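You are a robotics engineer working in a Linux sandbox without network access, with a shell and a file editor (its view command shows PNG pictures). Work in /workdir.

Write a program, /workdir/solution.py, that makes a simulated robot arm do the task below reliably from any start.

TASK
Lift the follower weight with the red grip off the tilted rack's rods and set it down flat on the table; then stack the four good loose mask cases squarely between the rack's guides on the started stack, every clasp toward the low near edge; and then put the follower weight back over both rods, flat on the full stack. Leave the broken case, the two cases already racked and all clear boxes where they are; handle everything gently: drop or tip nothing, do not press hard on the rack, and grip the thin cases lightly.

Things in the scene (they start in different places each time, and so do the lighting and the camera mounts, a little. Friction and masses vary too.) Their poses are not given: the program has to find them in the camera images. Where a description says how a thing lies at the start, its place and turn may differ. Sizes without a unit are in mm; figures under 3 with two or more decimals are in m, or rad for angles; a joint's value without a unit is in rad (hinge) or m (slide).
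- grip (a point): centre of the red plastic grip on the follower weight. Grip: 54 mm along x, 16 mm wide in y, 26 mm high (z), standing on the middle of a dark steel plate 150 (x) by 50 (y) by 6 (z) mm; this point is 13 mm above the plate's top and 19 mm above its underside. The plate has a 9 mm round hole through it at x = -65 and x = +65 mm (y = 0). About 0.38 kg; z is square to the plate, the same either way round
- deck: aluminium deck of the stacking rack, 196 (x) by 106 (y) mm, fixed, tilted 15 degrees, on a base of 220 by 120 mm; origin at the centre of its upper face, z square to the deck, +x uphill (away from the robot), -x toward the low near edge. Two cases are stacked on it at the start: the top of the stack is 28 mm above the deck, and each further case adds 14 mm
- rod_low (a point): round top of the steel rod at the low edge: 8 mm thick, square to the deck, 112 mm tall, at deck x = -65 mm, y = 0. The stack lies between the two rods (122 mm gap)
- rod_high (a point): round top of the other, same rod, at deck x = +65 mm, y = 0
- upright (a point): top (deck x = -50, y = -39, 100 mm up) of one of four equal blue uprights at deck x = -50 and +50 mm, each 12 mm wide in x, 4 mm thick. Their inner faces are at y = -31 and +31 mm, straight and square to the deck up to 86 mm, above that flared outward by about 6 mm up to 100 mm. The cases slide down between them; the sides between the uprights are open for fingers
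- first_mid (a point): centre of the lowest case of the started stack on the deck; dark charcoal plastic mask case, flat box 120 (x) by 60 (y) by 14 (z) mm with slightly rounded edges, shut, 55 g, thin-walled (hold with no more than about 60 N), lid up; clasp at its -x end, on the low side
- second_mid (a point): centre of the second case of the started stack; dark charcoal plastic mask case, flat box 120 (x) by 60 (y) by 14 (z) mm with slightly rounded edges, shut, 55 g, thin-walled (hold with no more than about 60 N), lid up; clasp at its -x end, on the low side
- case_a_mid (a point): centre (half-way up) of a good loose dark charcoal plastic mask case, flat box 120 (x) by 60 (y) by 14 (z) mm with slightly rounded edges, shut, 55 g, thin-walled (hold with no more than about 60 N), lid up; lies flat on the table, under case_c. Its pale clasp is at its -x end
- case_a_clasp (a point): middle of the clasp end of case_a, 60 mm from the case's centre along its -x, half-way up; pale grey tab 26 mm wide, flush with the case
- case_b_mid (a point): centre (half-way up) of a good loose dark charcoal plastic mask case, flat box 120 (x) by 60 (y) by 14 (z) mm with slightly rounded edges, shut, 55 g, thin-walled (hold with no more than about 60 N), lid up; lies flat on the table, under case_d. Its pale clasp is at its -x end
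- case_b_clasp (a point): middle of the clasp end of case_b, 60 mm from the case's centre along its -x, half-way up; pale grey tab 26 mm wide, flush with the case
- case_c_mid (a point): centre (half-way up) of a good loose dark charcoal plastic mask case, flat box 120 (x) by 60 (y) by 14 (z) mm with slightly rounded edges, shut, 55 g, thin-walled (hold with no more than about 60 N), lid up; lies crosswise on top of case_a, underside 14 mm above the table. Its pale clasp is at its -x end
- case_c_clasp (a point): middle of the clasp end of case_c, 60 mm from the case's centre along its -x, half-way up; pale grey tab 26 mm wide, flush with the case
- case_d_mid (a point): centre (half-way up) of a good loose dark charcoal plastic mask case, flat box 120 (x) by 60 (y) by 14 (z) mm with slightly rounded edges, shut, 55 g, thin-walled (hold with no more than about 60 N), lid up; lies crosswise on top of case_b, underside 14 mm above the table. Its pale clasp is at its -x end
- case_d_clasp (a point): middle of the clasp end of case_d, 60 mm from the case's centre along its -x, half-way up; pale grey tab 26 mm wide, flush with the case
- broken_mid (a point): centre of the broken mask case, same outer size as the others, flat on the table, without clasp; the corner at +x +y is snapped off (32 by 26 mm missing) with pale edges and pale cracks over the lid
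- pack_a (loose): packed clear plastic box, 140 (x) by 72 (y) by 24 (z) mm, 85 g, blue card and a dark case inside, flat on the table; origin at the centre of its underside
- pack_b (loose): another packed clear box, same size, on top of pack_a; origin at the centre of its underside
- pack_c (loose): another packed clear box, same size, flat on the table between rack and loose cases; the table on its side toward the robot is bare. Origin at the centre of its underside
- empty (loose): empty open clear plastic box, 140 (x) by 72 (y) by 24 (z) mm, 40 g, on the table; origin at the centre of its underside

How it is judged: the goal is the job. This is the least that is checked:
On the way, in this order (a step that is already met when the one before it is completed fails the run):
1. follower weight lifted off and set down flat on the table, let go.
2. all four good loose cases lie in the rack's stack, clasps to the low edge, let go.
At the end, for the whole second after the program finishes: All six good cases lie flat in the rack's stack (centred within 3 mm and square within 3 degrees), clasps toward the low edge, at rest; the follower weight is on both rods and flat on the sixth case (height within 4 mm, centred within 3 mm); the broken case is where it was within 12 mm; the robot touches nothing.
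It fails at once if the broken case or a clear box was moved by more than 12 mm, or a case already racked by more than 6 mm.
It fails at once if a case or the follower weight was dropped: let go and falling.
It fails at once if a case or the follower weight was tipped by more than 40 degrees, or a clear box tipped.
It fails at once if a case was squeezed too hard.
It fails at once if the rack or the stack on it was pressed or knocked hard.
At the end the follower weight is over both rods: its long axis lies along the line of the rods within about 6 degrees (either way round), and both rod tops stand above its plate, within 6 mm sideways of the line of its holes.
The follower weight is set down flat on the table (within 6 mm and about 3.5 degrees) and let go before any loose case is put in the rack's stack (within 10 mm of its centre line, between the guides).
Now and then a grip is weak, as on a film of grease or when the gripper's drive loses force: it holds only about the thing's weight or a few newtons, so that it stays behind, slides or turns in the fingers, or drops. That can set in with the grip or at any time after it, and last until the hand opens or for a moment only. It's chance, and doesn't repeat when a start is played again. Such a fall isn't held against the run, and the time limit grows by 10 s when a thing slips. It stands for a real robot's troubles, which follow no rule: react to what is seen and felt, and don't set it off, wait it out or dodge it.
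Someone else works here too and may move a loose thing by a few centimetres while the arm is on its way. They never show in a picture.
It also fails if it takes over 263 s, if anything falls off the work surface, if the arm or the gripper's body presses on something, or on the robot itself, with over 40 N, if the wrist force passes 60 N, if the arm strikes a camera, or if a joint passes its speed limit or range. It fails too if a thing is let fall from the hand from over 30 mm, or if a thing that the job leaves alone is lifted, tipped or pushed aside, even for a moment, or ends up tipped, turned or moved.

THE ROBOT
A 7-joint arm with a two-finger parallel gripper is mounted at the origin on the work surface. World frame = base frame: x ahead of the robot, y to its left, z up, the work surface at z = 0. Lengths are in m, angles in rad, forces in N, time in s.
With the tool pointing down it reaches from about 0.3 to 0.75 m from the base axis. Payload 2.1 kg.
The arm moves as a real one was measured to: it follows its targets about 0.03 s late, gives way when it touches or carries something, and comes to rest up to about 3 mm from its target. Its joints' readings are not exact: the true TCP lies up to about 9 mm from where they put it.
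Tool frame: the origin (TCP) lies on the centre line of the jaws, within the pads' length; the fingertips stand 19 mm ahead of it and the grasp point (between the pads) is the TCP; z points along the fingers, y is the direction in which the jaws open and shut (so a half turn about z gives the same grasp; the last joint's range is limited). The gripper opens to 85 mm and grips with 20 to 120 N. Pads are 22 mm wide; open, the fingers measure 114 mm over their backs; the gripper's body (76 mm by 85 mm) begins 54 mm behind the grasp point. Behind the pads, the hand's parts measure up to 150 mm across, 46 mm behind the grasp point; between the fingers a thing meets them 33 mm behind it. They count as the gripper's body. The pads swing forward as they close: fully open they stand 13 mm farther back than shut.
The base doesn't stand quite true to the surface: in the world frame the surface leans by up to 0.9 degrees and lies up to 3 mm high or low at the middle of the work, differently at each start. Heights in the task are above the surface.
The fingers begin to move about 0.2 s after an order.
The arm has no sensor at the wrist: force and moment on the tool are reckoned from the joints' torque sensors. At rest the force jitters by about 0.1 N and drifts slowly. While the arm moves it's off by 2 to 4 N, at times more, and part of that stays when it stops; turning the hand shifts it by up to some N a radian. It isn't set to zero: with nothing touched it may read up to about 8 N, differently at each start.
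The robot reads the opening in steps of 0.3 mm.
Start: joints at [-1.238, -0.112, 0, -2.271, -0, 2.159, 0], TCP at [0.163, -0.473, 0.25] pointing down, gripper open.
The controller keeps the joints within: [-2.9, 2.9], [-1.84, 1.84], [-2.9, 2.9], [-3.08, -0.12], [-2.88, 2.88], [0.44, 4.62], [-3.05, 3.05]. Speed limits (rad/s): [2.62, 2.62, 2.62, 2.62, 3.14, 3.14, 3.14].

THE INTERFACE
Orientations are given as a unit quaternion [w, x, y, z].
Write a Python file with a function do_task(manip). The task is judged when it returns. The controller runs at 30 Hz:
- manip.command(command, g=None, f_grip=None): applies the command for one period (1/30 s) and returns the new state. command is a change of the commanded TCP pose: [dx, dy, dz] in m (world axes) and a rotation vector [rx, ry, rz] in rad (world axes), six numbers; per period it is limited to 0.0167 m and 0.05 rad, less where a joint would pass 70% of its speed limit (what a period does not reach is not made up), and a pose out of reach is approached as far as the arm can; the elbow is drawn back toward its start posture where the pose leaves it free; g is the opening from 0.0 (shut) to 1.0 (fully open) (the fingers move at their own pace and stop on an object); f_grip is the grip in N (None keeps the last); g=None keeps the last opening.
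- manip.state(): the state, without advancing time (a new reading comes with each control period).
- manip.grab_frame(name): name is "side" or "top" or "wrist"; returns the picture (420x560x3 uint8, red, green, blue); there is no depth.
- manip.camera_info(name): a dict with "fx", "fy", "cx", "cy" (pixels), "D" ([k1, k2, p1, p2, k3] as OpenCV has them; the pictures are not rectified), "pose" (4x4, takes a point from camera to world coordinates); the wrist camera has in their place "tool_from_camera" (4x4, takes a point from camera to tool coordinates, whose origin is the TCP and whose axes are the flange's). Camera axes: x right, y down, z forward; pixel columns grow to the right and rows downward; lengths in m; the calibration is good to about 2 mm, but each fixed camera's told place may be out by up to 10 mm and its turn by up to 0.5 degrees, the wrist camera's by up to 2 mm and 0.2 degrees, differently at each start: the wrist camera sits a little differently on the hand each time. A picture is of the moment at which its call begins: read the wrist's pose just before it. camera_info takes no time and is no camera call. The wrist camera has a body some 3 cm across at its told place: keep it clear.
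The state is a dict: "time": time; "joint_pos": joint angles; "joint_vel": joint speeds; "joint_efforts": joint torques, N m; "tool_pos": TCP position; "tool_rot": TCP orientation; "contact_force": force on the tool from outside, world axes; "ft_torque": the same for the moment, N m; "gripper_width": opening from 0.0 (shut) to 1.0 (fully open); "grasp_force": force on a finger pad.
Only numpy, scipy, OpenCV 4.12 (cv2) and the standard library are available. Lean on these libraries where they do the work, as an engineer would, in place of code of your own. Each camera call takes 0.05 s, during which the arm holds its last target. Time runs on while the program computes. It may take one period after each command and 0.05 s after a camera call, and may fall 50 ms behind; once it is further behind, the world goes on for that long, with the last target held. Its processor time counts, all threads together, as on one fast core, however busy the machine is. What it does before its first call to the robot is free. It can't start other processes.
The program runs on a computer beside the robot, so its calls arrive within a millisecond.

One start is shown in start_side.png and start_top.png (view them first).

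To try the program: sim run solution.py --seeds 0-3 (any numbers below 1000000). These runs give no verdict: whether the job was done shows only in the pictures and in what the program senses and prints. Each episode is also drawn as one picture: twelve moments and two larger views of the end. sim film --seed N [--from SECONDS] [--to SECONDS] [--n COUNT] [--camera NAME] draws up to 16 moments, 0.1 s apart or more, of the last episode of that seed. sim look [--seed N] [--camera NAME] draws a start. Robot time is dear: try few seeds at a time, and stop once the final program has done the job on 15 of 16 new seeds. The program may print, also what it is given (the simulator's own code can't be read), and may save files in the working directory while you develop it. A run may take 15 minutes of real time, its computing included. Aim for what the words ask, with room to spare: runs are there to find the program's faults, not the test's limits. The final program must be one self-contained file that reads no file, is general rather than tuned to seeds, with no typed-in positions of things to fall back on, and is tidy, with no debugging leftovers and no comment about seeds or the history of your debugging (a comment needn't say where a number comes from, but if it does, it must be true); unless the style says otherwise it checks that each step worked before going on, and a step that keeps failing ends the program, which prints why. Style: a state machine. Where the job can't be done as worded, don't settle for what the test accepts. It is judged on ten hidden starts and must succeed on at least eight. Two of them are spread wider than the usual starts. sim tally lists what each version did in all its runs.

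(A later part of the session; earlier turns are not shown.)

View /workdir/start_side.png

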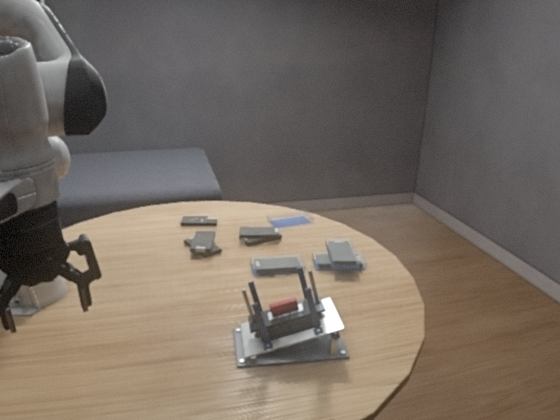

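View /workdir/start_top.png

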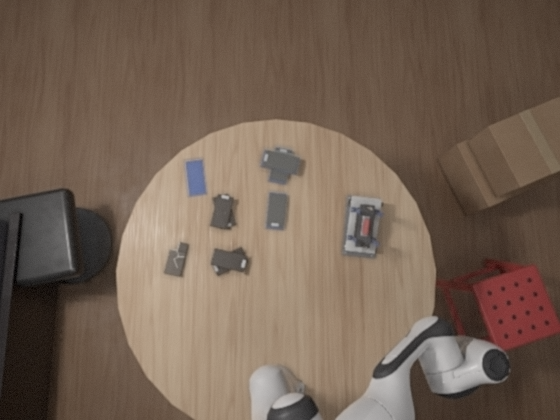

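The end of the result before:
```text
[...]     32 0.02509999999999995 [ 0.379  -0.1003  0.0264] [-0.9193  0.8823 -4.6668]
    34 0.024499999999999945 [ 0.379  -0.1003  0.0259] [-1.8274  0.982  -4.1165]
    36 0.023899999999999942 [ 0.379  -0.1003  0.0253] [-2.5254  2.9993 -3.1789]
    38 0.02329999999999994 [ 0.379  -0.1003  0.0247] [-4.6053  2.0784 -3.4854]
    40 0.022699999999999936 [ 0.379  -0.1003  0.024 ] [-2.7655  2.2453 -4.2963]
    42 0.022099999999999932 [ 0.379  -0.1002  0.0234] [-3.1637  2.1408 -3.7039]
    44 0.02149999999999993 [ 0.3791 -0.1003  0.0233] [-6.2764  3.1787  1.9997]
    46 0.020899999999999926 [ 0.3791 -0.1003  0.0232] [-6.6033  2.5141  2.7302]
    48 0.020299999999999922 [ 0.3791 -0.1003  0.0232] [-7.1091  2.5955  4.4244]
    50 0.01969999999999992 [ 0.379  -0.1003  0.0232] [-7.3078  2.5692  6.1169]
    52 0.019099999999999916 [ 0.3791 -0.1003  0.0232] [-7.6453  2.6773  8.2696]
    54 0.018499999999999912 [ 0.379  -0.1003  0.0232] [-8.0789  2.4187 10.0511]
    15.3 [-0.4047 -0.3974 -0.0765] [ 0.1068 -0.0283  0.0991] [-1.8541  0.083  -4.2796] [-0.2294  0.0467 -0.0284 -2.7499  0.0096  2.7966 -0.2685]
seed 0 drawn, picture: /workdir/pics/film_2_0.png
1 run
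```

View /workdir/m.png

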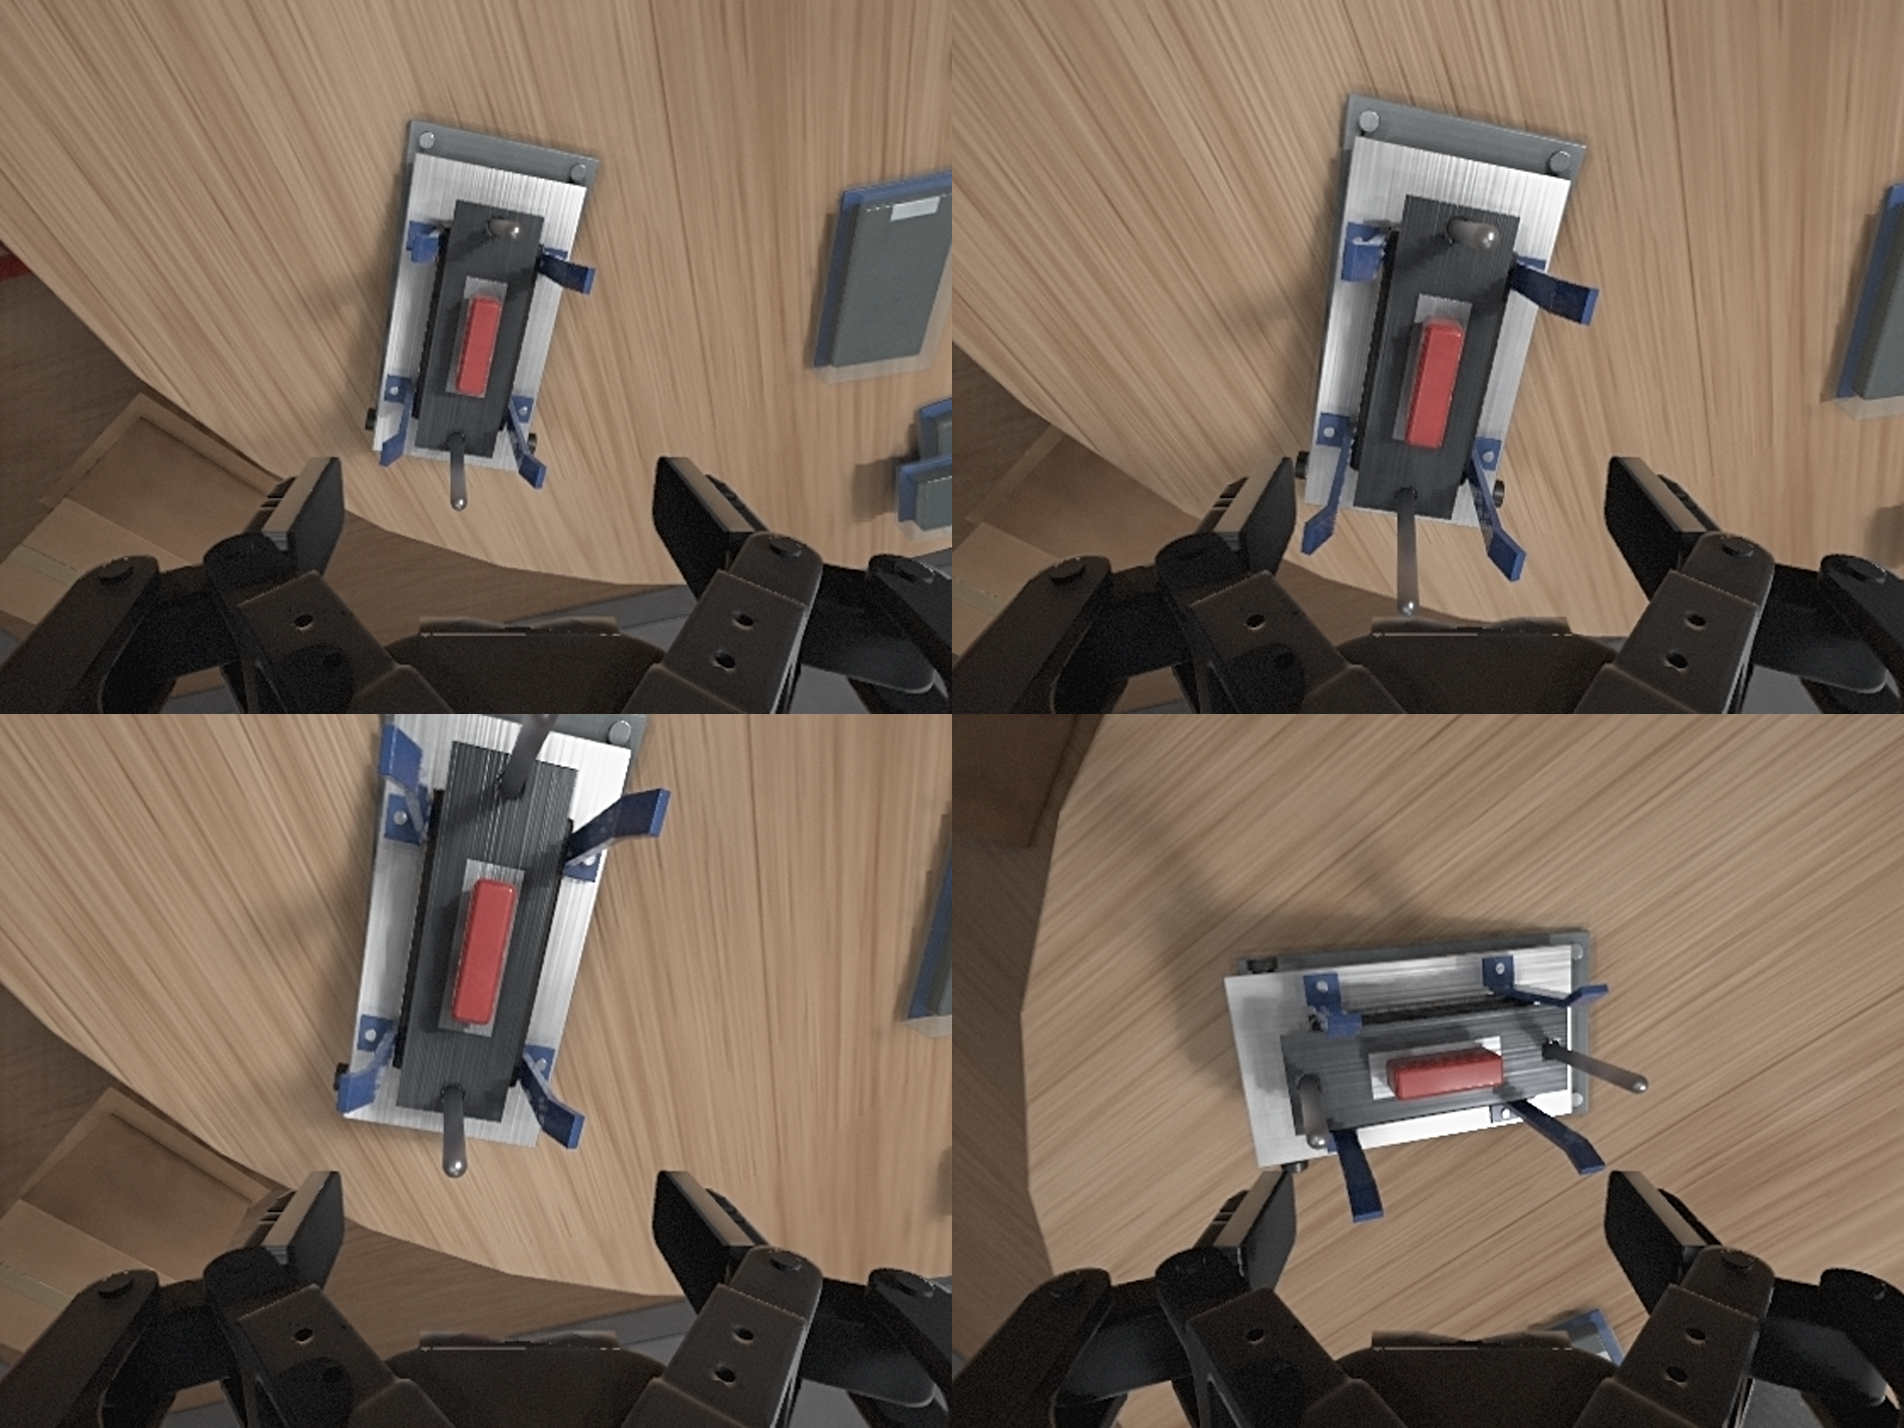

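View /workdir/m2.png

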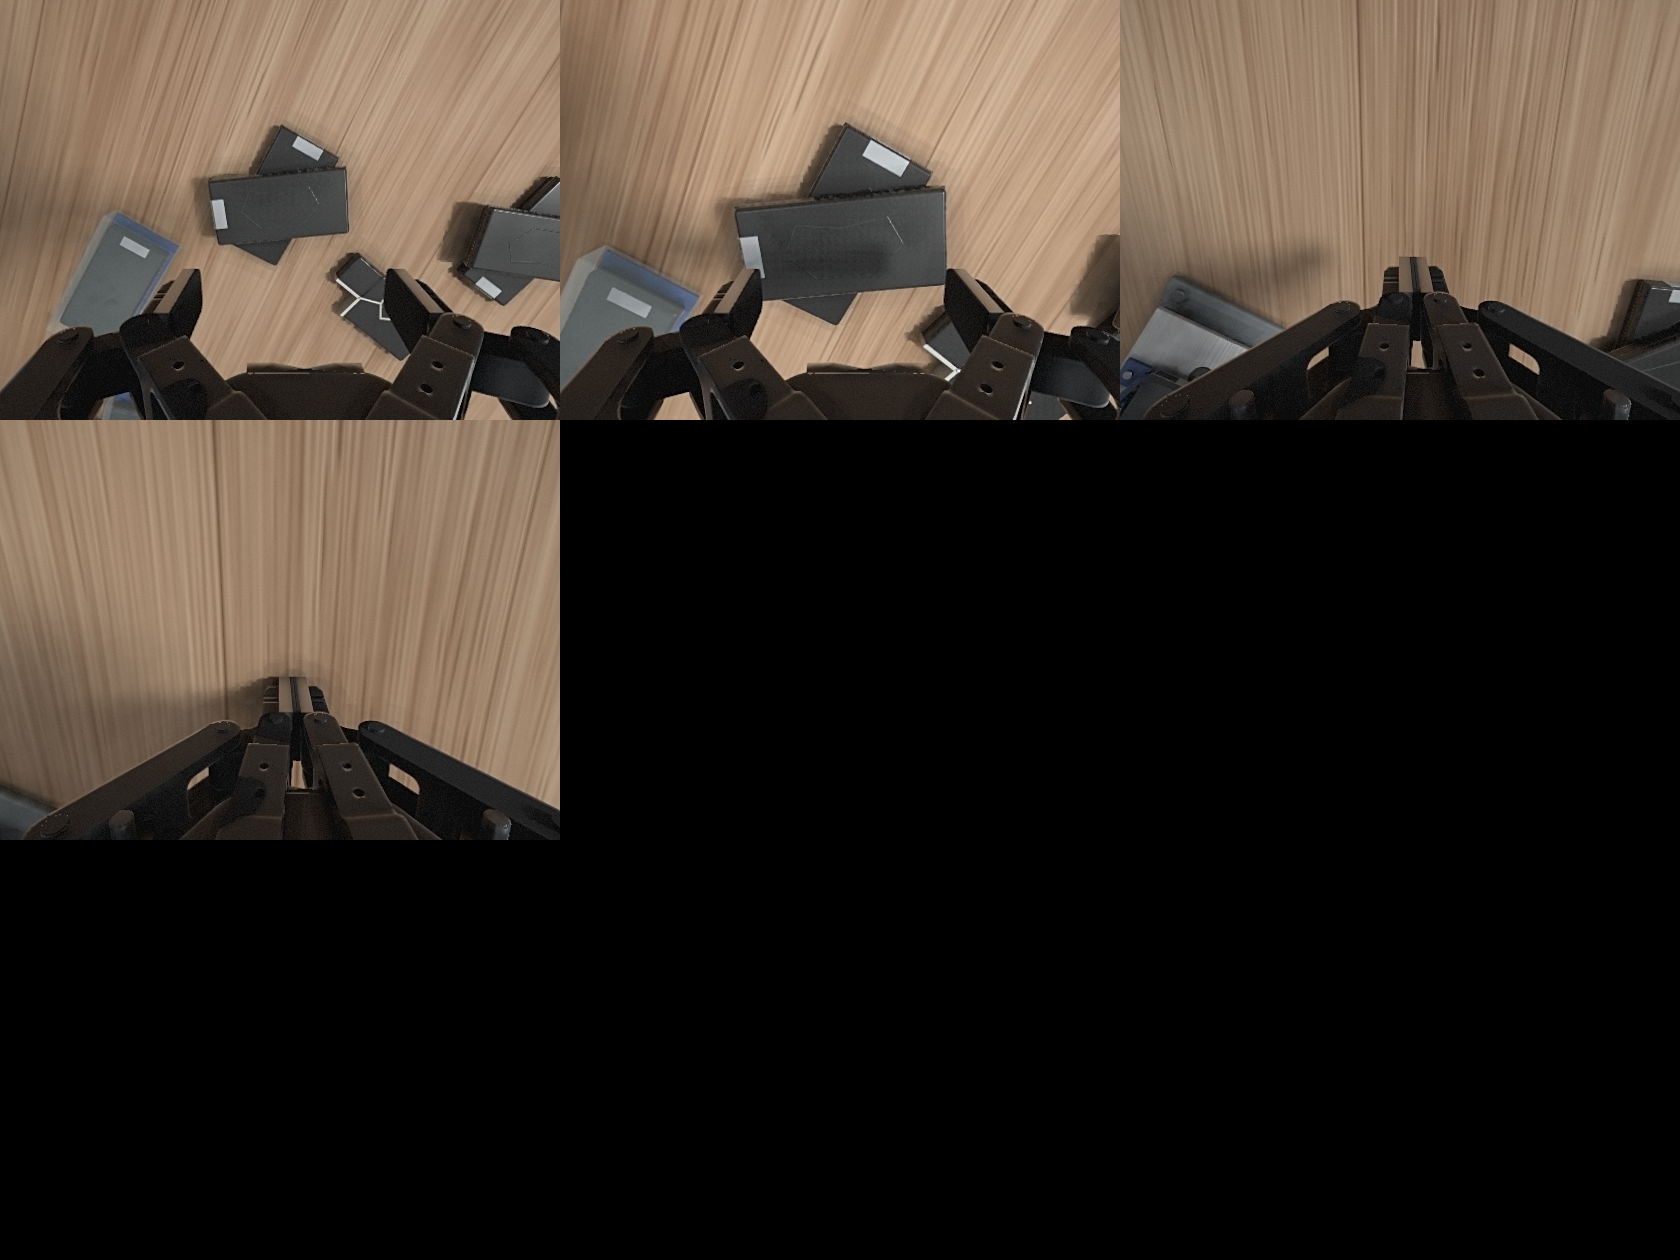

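```bash
cd /workdir; python3 -c "
import pickle,cv2,numpy as np
fr,log=pickle.load(open('data/p0.pkl','rb'))
z=lambda i,x,y,w,h,k:cv2.resize(fr[i][3][y:y+h,x:x+w,::-1],None,fx=k,fy=k,interpolation=cv2.INTER_NEAREST)
cv2.imwrite('m.png',np.vstack([np.hstack([z(7,160,110,240,220,4),z(3,180,40,240,220,4)]),np.hstack([z(3,170,220,240,160,4),z(9,170,220,240,160,4)])]))
np.set_printoptions(linewidth=200,precision=2,suppress=True)
im=fr[7][3]
print(im[285:300,300].T);print(im[240,378:394].T);print(im[225,170:185].T);print(im[190:208,215].T)
P=np.array([l[0]['tool_pos'] for l in log]);C=np.array([l[1] for l in log])
print((P-C)[:80:3].T*1e3)
print(np.array([l[0]['gripper_width'] for l in log[-30:]])*85)
print(P[66:76].T*1e3)
"
```

View /workdir/m.png

```text
[[ 61  64  61  61  64  55  64 122 176 159 142 143 135 138 146]
 [ 62  64  61  61  62  51  56 110 159 138 119 118 110 112 120]
 [ 61  64  61  60  60  47  48  98 143 118  98  96  86  88  96]]
[[ 81  84  83  83  83  96 104  94 131 158 166 170 170 168 166 170]
 [ 82  85  84  84  83  95  99  85 117 139 143 145 143 141 139 142]
 [ 82  85  84  84  82  92  94  76 104 121 122 121 119 116 114 117]]
[[100 100  99 105 101  96  79  39  52  69  70  66  67  64  67]
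 [ 83  83  83  90  88  85  70  33  49  68  70  67  67  65  68]
 [ 67  68  68  76  75  74  62  28  46  67  69  67  67  65  68]]
[[155 147 134 126 101  99  96  94  88  87  89 102 103  93  81  56  49  47]
 [130 123 111 105  82  81  79  77  73  71  74  87  89  81  71  49  45  45]
 [107 101  91  86  64  64  63  63  58  57  60  74  76  70  62  43  41  42]]
[[-0.3  -2.92 -4.22 -3.84 -4.28 -5.17 -5.46 -5.48 -5.7  -5.9  -6.02 -6.49 -6.95 -6.59 -5.85 -5.08 -4.18 -3.22 -2.08 -0.56  0.07 -0.73 -0.69 -0.64 -3.51 -4.45 -2.6 ]
 [-0.18 -2.3  -4.39 -4.38 -4.26 -4.69 -4.99 -4.9  -4.75 -4.63 -4.29 -3.48 -2.57 -2.45 -2.4  -1.78 -0.92 -0.49 -0.08  0.81  0.99 -0.56 -0.46  0.24  1.04  1.71  1.18]
 [-0.01 -0.05 -0.07  0.06  0.45  0.59  0.44  0.39  0.5   0.52  0.56  1.26  0.81  0.22  0.13  0.22  0.19  0.07 -0.04 -0.1  -0.08  0.03  0.11  1.29 10.54 12.07  2.88]]
[ 0.    0.    0.    0.    0.    0.    0.    0.    0.    0.    0.    0.    0.    3.68  8.36 13.38 18.06 23.08 28.09 33.11 38.12 43.14 47.82 52.84 57.86 62.54 67.22 71.9  76.58 80.6 ]
[[ 494.84  494.99  495.12  495.17  495.11  495.27  495.84  496.94  498.53  500.54]
 [-264.   -263.73 -263.48 -263.4  -263.49 -263.65 -263.92 -264.3  -264.77 -265.35]
 [ 254.32  254.35  254.38  254.36  253.86  252.47  249.48  244.5   237.45  228.58]]
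```

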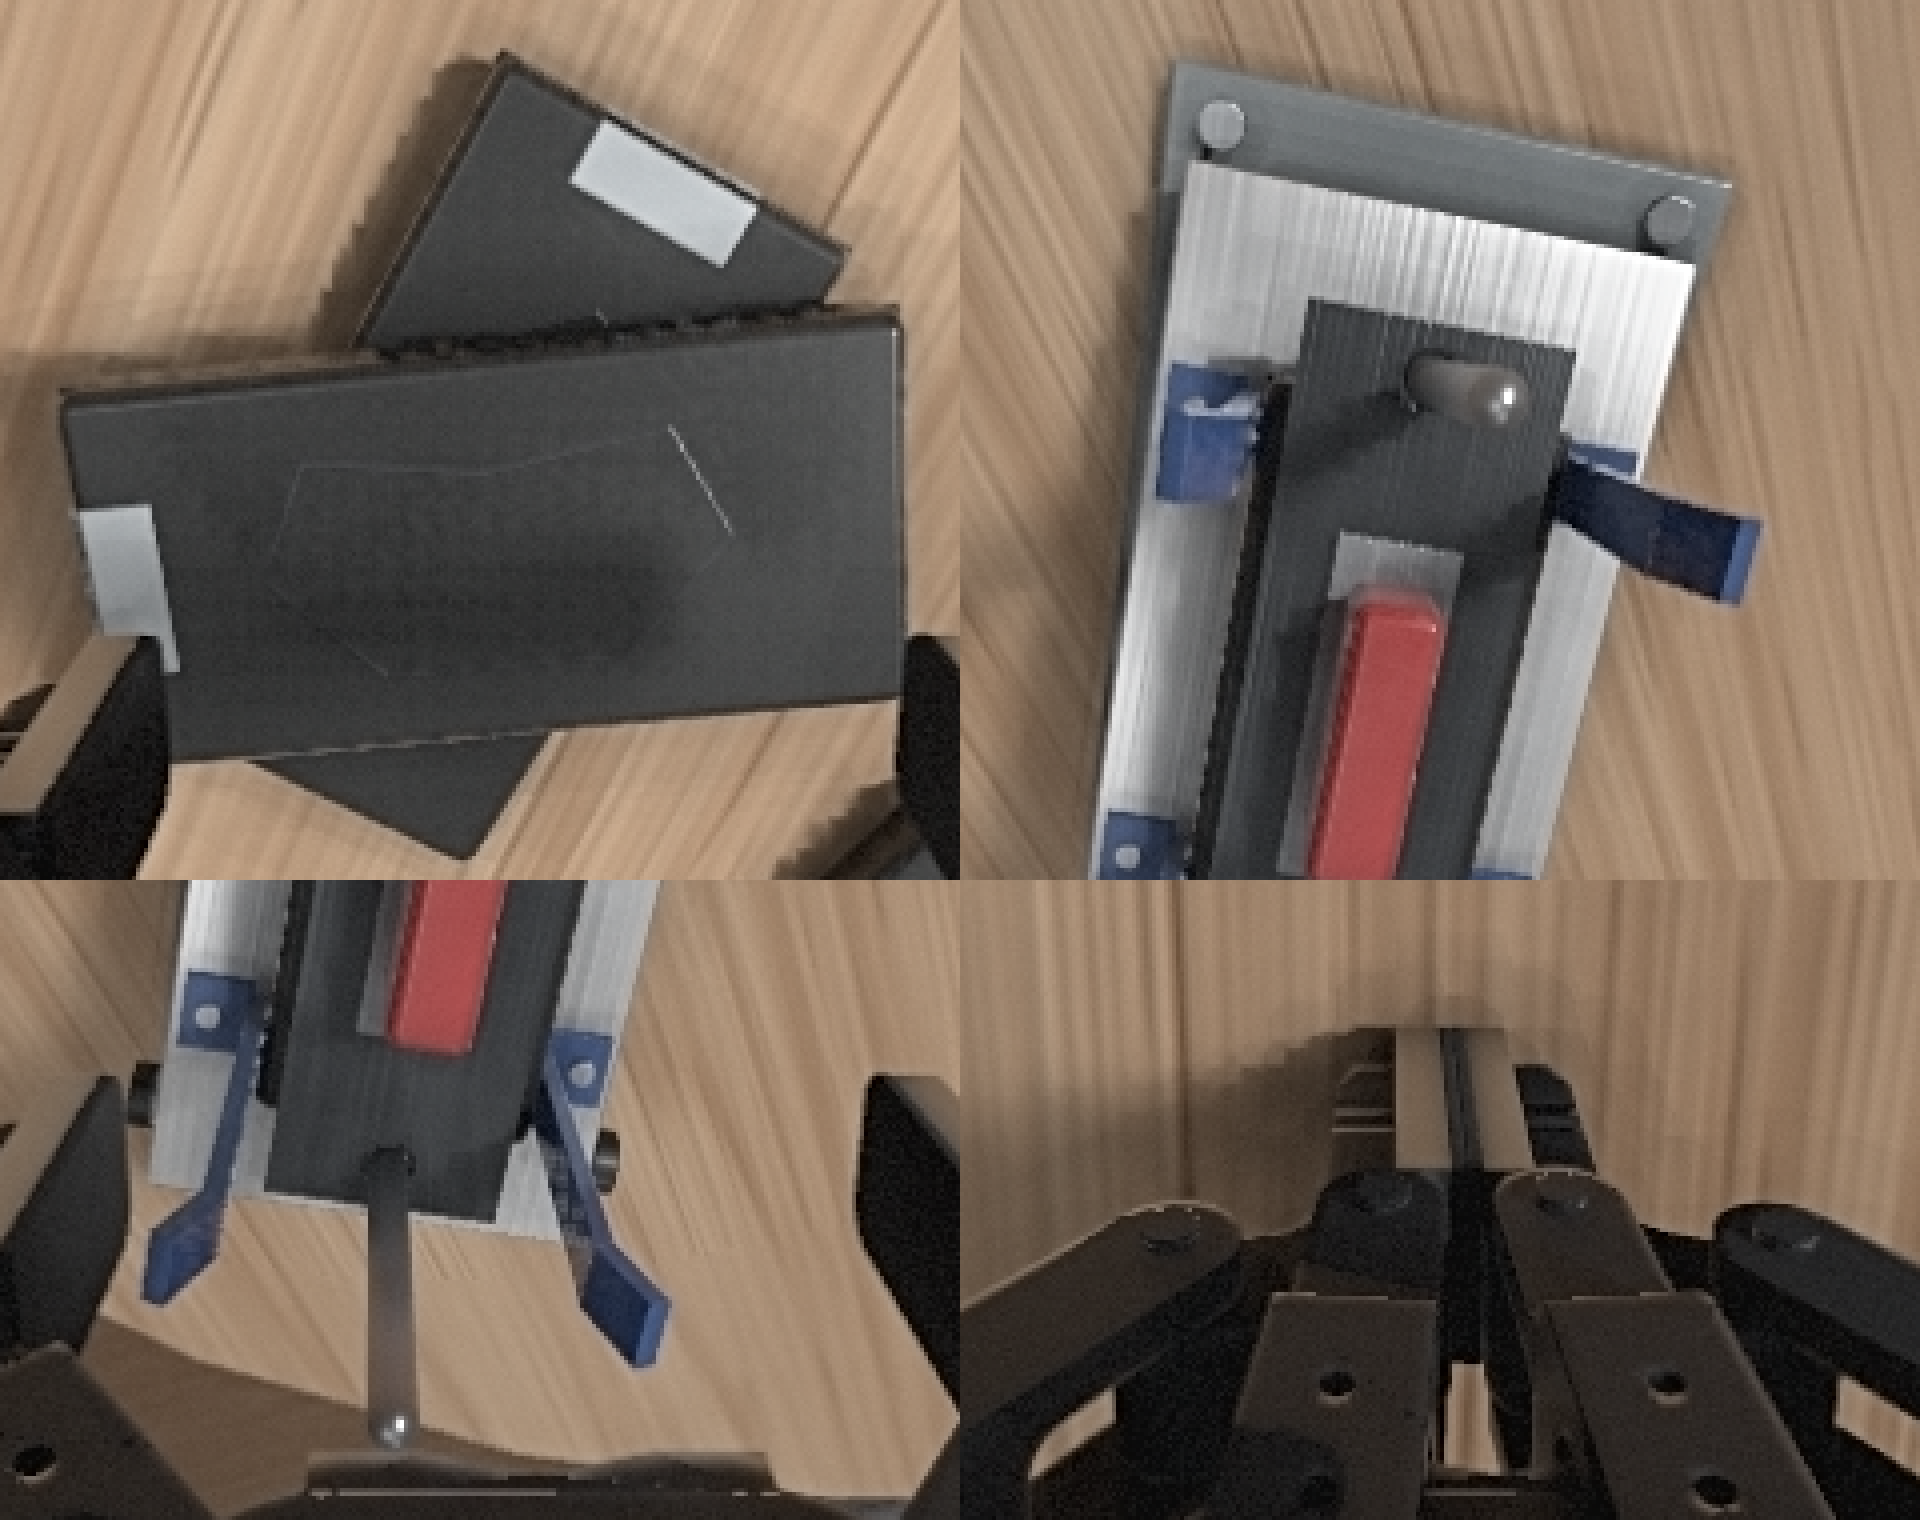

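```bash
cd /workdir; mkdir -p tops; for s in $(seq 0 11); do cp pics/look_$((s+6)).png tops/$s.png; done; for s in $(seq 12 39); do f=$(sim look --seed $s --camera top | cut -d' ' -f2); mv $f tops/$s.png; done
cat > t1.py <<'E'
import pickle,cv2,numpy as np
fr,log=pickle.load(open('data/p0.pkl','rb')); ci=fr[0][4]
K=np.array([[ci['fx'],0,ci['cx']],[0,ci['fy'],ci['cy']],[0,0,1]]);T=np.linalg.inv(ci['pose'])
X,Y=np.meshgrid(np.arange(0.2,.92,.004),np.arange(-.55,.55,.004),indexing='ij')
P=np.stack([X,Y,0*X+.02],-1).reshape(-1,3)@T[:3,:3].T+T[:3,3]
uv=cv2.projectPoints(P,np.zeros(3),np.zeros(3),K,ci['D'])[0].reshape(*X.shape,2).astype(np.float32)
out=[]
for s in range(40):
    im=cv2.remap(cv2.imread(f'tops/{s}.png')[...,::-1],uv,None,cv2.INTER_LINEAR).astype(np.float32)
    ref=np.median(im[(np.hypot(X,Y)<.6)&(abs(Y)<X)],0)
    lum=im.mean(2)/ref.mean(); warm=(im[...,0]-im[...,2])/im.sum(2)/((ref[0]-ref[2])/ref.sum())
    grey=(warm<.6).astype(np.uint8)
    n,l,st,c=cv2.connectedComponentsWithStats(cv2.morphologyEx(grey,cv2.MORPH_OPEN,np.ones((5,5))))
    print(s,ref,[(st[i,4].item(),round(float(np.median(lum[l==i])),2),round(float(np.median(warm[l==i])),2)) for i in range(1,n) if 200<st[i,4]<1300])
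    o=im.copy(); o[(grey>0)&(lum<.5)]=(255,0,0); out.append(o[::-1,::-1,::-1])
cv2.imwrite('m.png',np.vstack([np.hstack(out[i*6:i*6+6]) for i in range(6)]))
E
python3 t1.py
```

View /workdir/m.png

```text
0 [184. 154. 132.] [(567, 0.6, 0.1), (517, 0.5, 0.08), (297, 0.52, 0.17), (639, 0.69, -0.03), (723, 0.8, -1.33), (1026, 0.68, -0.06)]
1 [198. 172. 143.] [(389, 0.47, 0.12), (535, 0.46, 0.11), (264, 0.42, 0.18), (683, 0.73, -1.34)]
2 [163. 139. 116.] [(481, 0.46, 0.09), (429, 0.64, 0.1), (611, 0.64, -0.03), (293, 0.51, 0.14), (710, 0.87, -1.14), (948, 0.64, -0.07)]
3 [176. 152. 127.] [(286, 0.48, 0.17), (563, 0.55, 0.08), (606, 0.67, -0.03), (408, 0.59, 0.11), (729, 0.91, -0.92), (937, 0.66, -0.06)]
4 [175. 148. 124.] [(260, 0.41, 0.18), (375, 0.49, 0.12), (633, 0.69, -0.03), (490, 0.43, 0.11), (698, 0.84, -1.09), (987, 0.71, -0.03)]
5 [160. 141. 119.] [(228, 1.02, 0.09), (309, 0.5, 0.15), (448, 0.54, 0.05), (628, 0.66, -0.07), (402, 0.47, 0.05), (713, 0.8, -1.53), (993, 0.65, -0.11)]
6 [168. 145. 124.] [(337, 0.56, 0.42), (343, 0.53, 0.43), (220, 0.54, 0.43), (612, 0.7, 0.13), (693, 0.8, -1.23), (974, 0.71, 0.1)]
7 [172. 145. 120.] [(564, 0.51, 0.07), (558, 0.48, 0.07), (306, 0.52, 0.14), (651, 0.76, -0.03), (742, 0.94, -0.87), (1020, 0.85, -0.04)]
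8 [156. 133. 113.] [(265, 0.34, 0.2), (377, 0.39, 0.12), (630, 0.72, -0.03), (502, 0.46, 0.1), (998, 0.74, -0.03), (705, 0.78, -1.42)]
9 [185. 155. 132.] [(550, 0.57, 0.14), (273, 0.52, 0.23), (616, 0.69, 0.03), (392, 0.47, 0.16), (672, 0.82, -1.26), (958, 0.67, 0.0)]
10 [170. 144. 120.] [(485, 0.53, 0.37), (254, 0.57, 0.39), (348, 0.52, 0.35), (684, 0.78, -1.1)]
11 [185. 156. 130.] [(460, 0.33, 0.13), (254, 0.38, 0.21), (425, 0.38, 0.15), (671, 0.75, -1.21)]
12 [167. 143. 122.] [(389, 0.47, 0.09), (331, 0.52, 0.16), (648, 0.73, -0.06), (558, 0.53, 0.08), (983, 0.74, -0.06), (726, 0.82, -1.34)]
13 [164. 142. 119.] [(599, 0.75, 0.19), (252, 0.58, 0.34), (402, 0.67, 0.23), (620, 0.71, 0.09), (699, 0.85, -1.11), (967, 0.7, 0.03)]
14 [145. 125. 105.] [(225, 1.27, 0.1), (400, 0.48, 0.1), (612, 0.52, 0.1), (642, 0.78, -0.03), (310, 0.53, 0.15), (731, 0.85, -1.31), (1029, 0.8, -0.06), (221, 1.4, 0.55)]
15 [170. 148. 125.] [(458, 0.57, 0.36), (511, 0.57, 0.35), (609, 0.77, 0.12), (287, 0.66, 0.31), (706, 0.85, -1.08), (939, 0.79, 0.1)]
16 [174. 151. 126.] [(360, 0.46, 0.09), (424, 0.42, 0.1), (641, 0.73, -0.06), (287, 0.48, 0.15), (684, 0.77, -1.43), (982, 0.73, -0.06)]
17 [172. 149. 128.] [(246, 0.59, 0.36), (401, 0.68, 0.27), (624, 0.69, 0.1), (470, 0.55, 0.33), (705, 0.81, -1.34), (977, 0.68, 0.07)]
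18 [175. 155. 130.] [(229, 0.82, 0.12), (441, 0.53, 0.08), (291, 0.5, 0.15), (426, 0.5, 0.09), (722, 0.85, -1.45)]
19 [160. 134. 113.] [(355, 0.53, 0.34), (358, 0.5, 0.38), (604, 0.74, 0.06), (267, 0.56, 0.31), (713, 0.81, -0.97), (983, 0.73, 0.0)]
20 [146. 125. 105.] [(243, 0.98, 0.17), (283, 0.41, 0.15), (577, 0.49, 0.06), (661, 0.84, -0.06), (377, 0.53, 0.09), (739, 0.91, -1.43), (1025, 0.86, -0.08)]
21 [156. 132. 112.] [(551, 0.63, 0.36), (396, 0.63, 0.32), (617, 0.79, 0.12), (319, 0.71, 0.32), (738, 1.0, -0.71), (970, 0.85, 0.11)]
22 [174. 151. 130.] [(530, 0.48, 0.09), (310, 0.53, 0.15), (563, 0.53, 0.09), (767, 1.03, -0.78)]
23 [162. 142. 117.] [(249, 1.24, 0.08), (390, 0.5, 0.09), (572, 0.54, 0.09), (277, 0.52, 0.17), (726, 0.83, -1.34)]
24 [161. 139. 116.] [(469, 0.53, 0.11), (364, 0.77, 0.19), (618, 0.71, 0.18), (567, 0.58, 0.2), (968, 0.65, -0.06), (710, 0.88, -1.19)]
25 [177. 150. 129.] [(349, 1.06, 0.15), (287, 0.54, 0.42), (273, 0.6, 0.35), (462, 0.57, 0.33), (590, 0.71, 0.15), (909, 0.75, 0.11), (666, 0.78, -1.11)]
26 [163. 141. 119.] [(419, 0.54, 0.25), (480, 0.57, 0.28), (615, 0.75, 0.06), (242, 0.55, 0.3), (698, 0.86, -1.29), (965, 0.74, 0.03)]
27 [144. 123. 102.] [(273, 1.33, 0.1), (406, 0.5, 0.09), (317, 0.51, 0.15), (571, 0.53, 0.09), (728, 0.91, -1.16)]
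28 [157. 138. 116.] [(391, 0.47, 0.1), (302, 0.48, 0.15), (511, 0.51, 0.06), (701, 0.84, -1.28)]
29 [164. 141. 119.] [(401, 0.57, 0.12), (290, 0.5, 0.17), (569, 0.55, 0.09), (654, 0.72, -0.03), (737, 1.0, -0.92), (1000, 0.71, -0.04)]
30 [173. 149. 125.] [(290, 0.54, 0.32), (543, 0.57, 0.26), (641, 0.74, 0.06), (400, 0.55, 0.27), (702, 0.81, -1.1), (960, 0.73, 0.06)]
31 [161. 140. 116.] [(418, 0.38, 0.12), (263, 0.36, 0.2), (651, 0.72, -0.03), (436, 0.38, 0.12), (717, 0.77, -1.39), (990, 0.78, -0.03)]
32 [166. 146. 124.] [(295, 1.11, 0.14), (709, 0.89, 0.13), (303, 0.63, 0.2), (404, 0.57, 0.13), (660, 0.7, -0.03), (722, 0.88, -1.38), (994, 0.72, -0.03)]
33 [188. 161. 135.] [(310, 0.55, 0.14), (435, 0.51, 0.08), (487, 0.46, 0.08), (667, 0.69, -0.05), (743, 0.8, -1.35), (1058, 0.71, -0.06)]
34 [159. 135. 113.] [(429, 0.55, 0.42), (298, 0.55, 0.4), (684, 0.77, -0.94)]
35 [159. 141. 122.] [(305, 0.5, 0.52), (227, 0.63, 0.44), (354, 0.56, 0.43), (715, 0.89, -1.45)]
36 [149. 128. 108.] [(263, 0.52, 0.34), (438, 0.55, 0.23), (620, 0.77, 0.07), (460, 0.58, 0.25), (731, 0.84, -1.19), (1011, 0.85, 0.03)]
37 [164. 144. 120.] [(513, 0.51, 0.11), (450, 0.57, 0.12), (635, 0.65, -0.03), (278, 0.46, 0.2), (702, 0.79, -1.42), (985, 0.64, -0.05)]
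38 [171. 148. 123.] [(281, 0.56, 0.27), (418, 0.51, 0.32), (614, 0.74, 0.09), (365, 0.5, 0.29), (702, 0.8, -1.18), (950, 0.75, 0.06)]
39 [150. 128. 108.] [(291, 1.13, 0.12), (277, 0.48, 0.2), (432, 0.53, 0.14), (483, 0.55, 0.13), (722, 0.87, -1.08)]
[ WARN:0@0.898] global loadsave.cpp:1063 imwrite_ Unsupported depth image for selected encoder is fallbacked to CV_8U.
```

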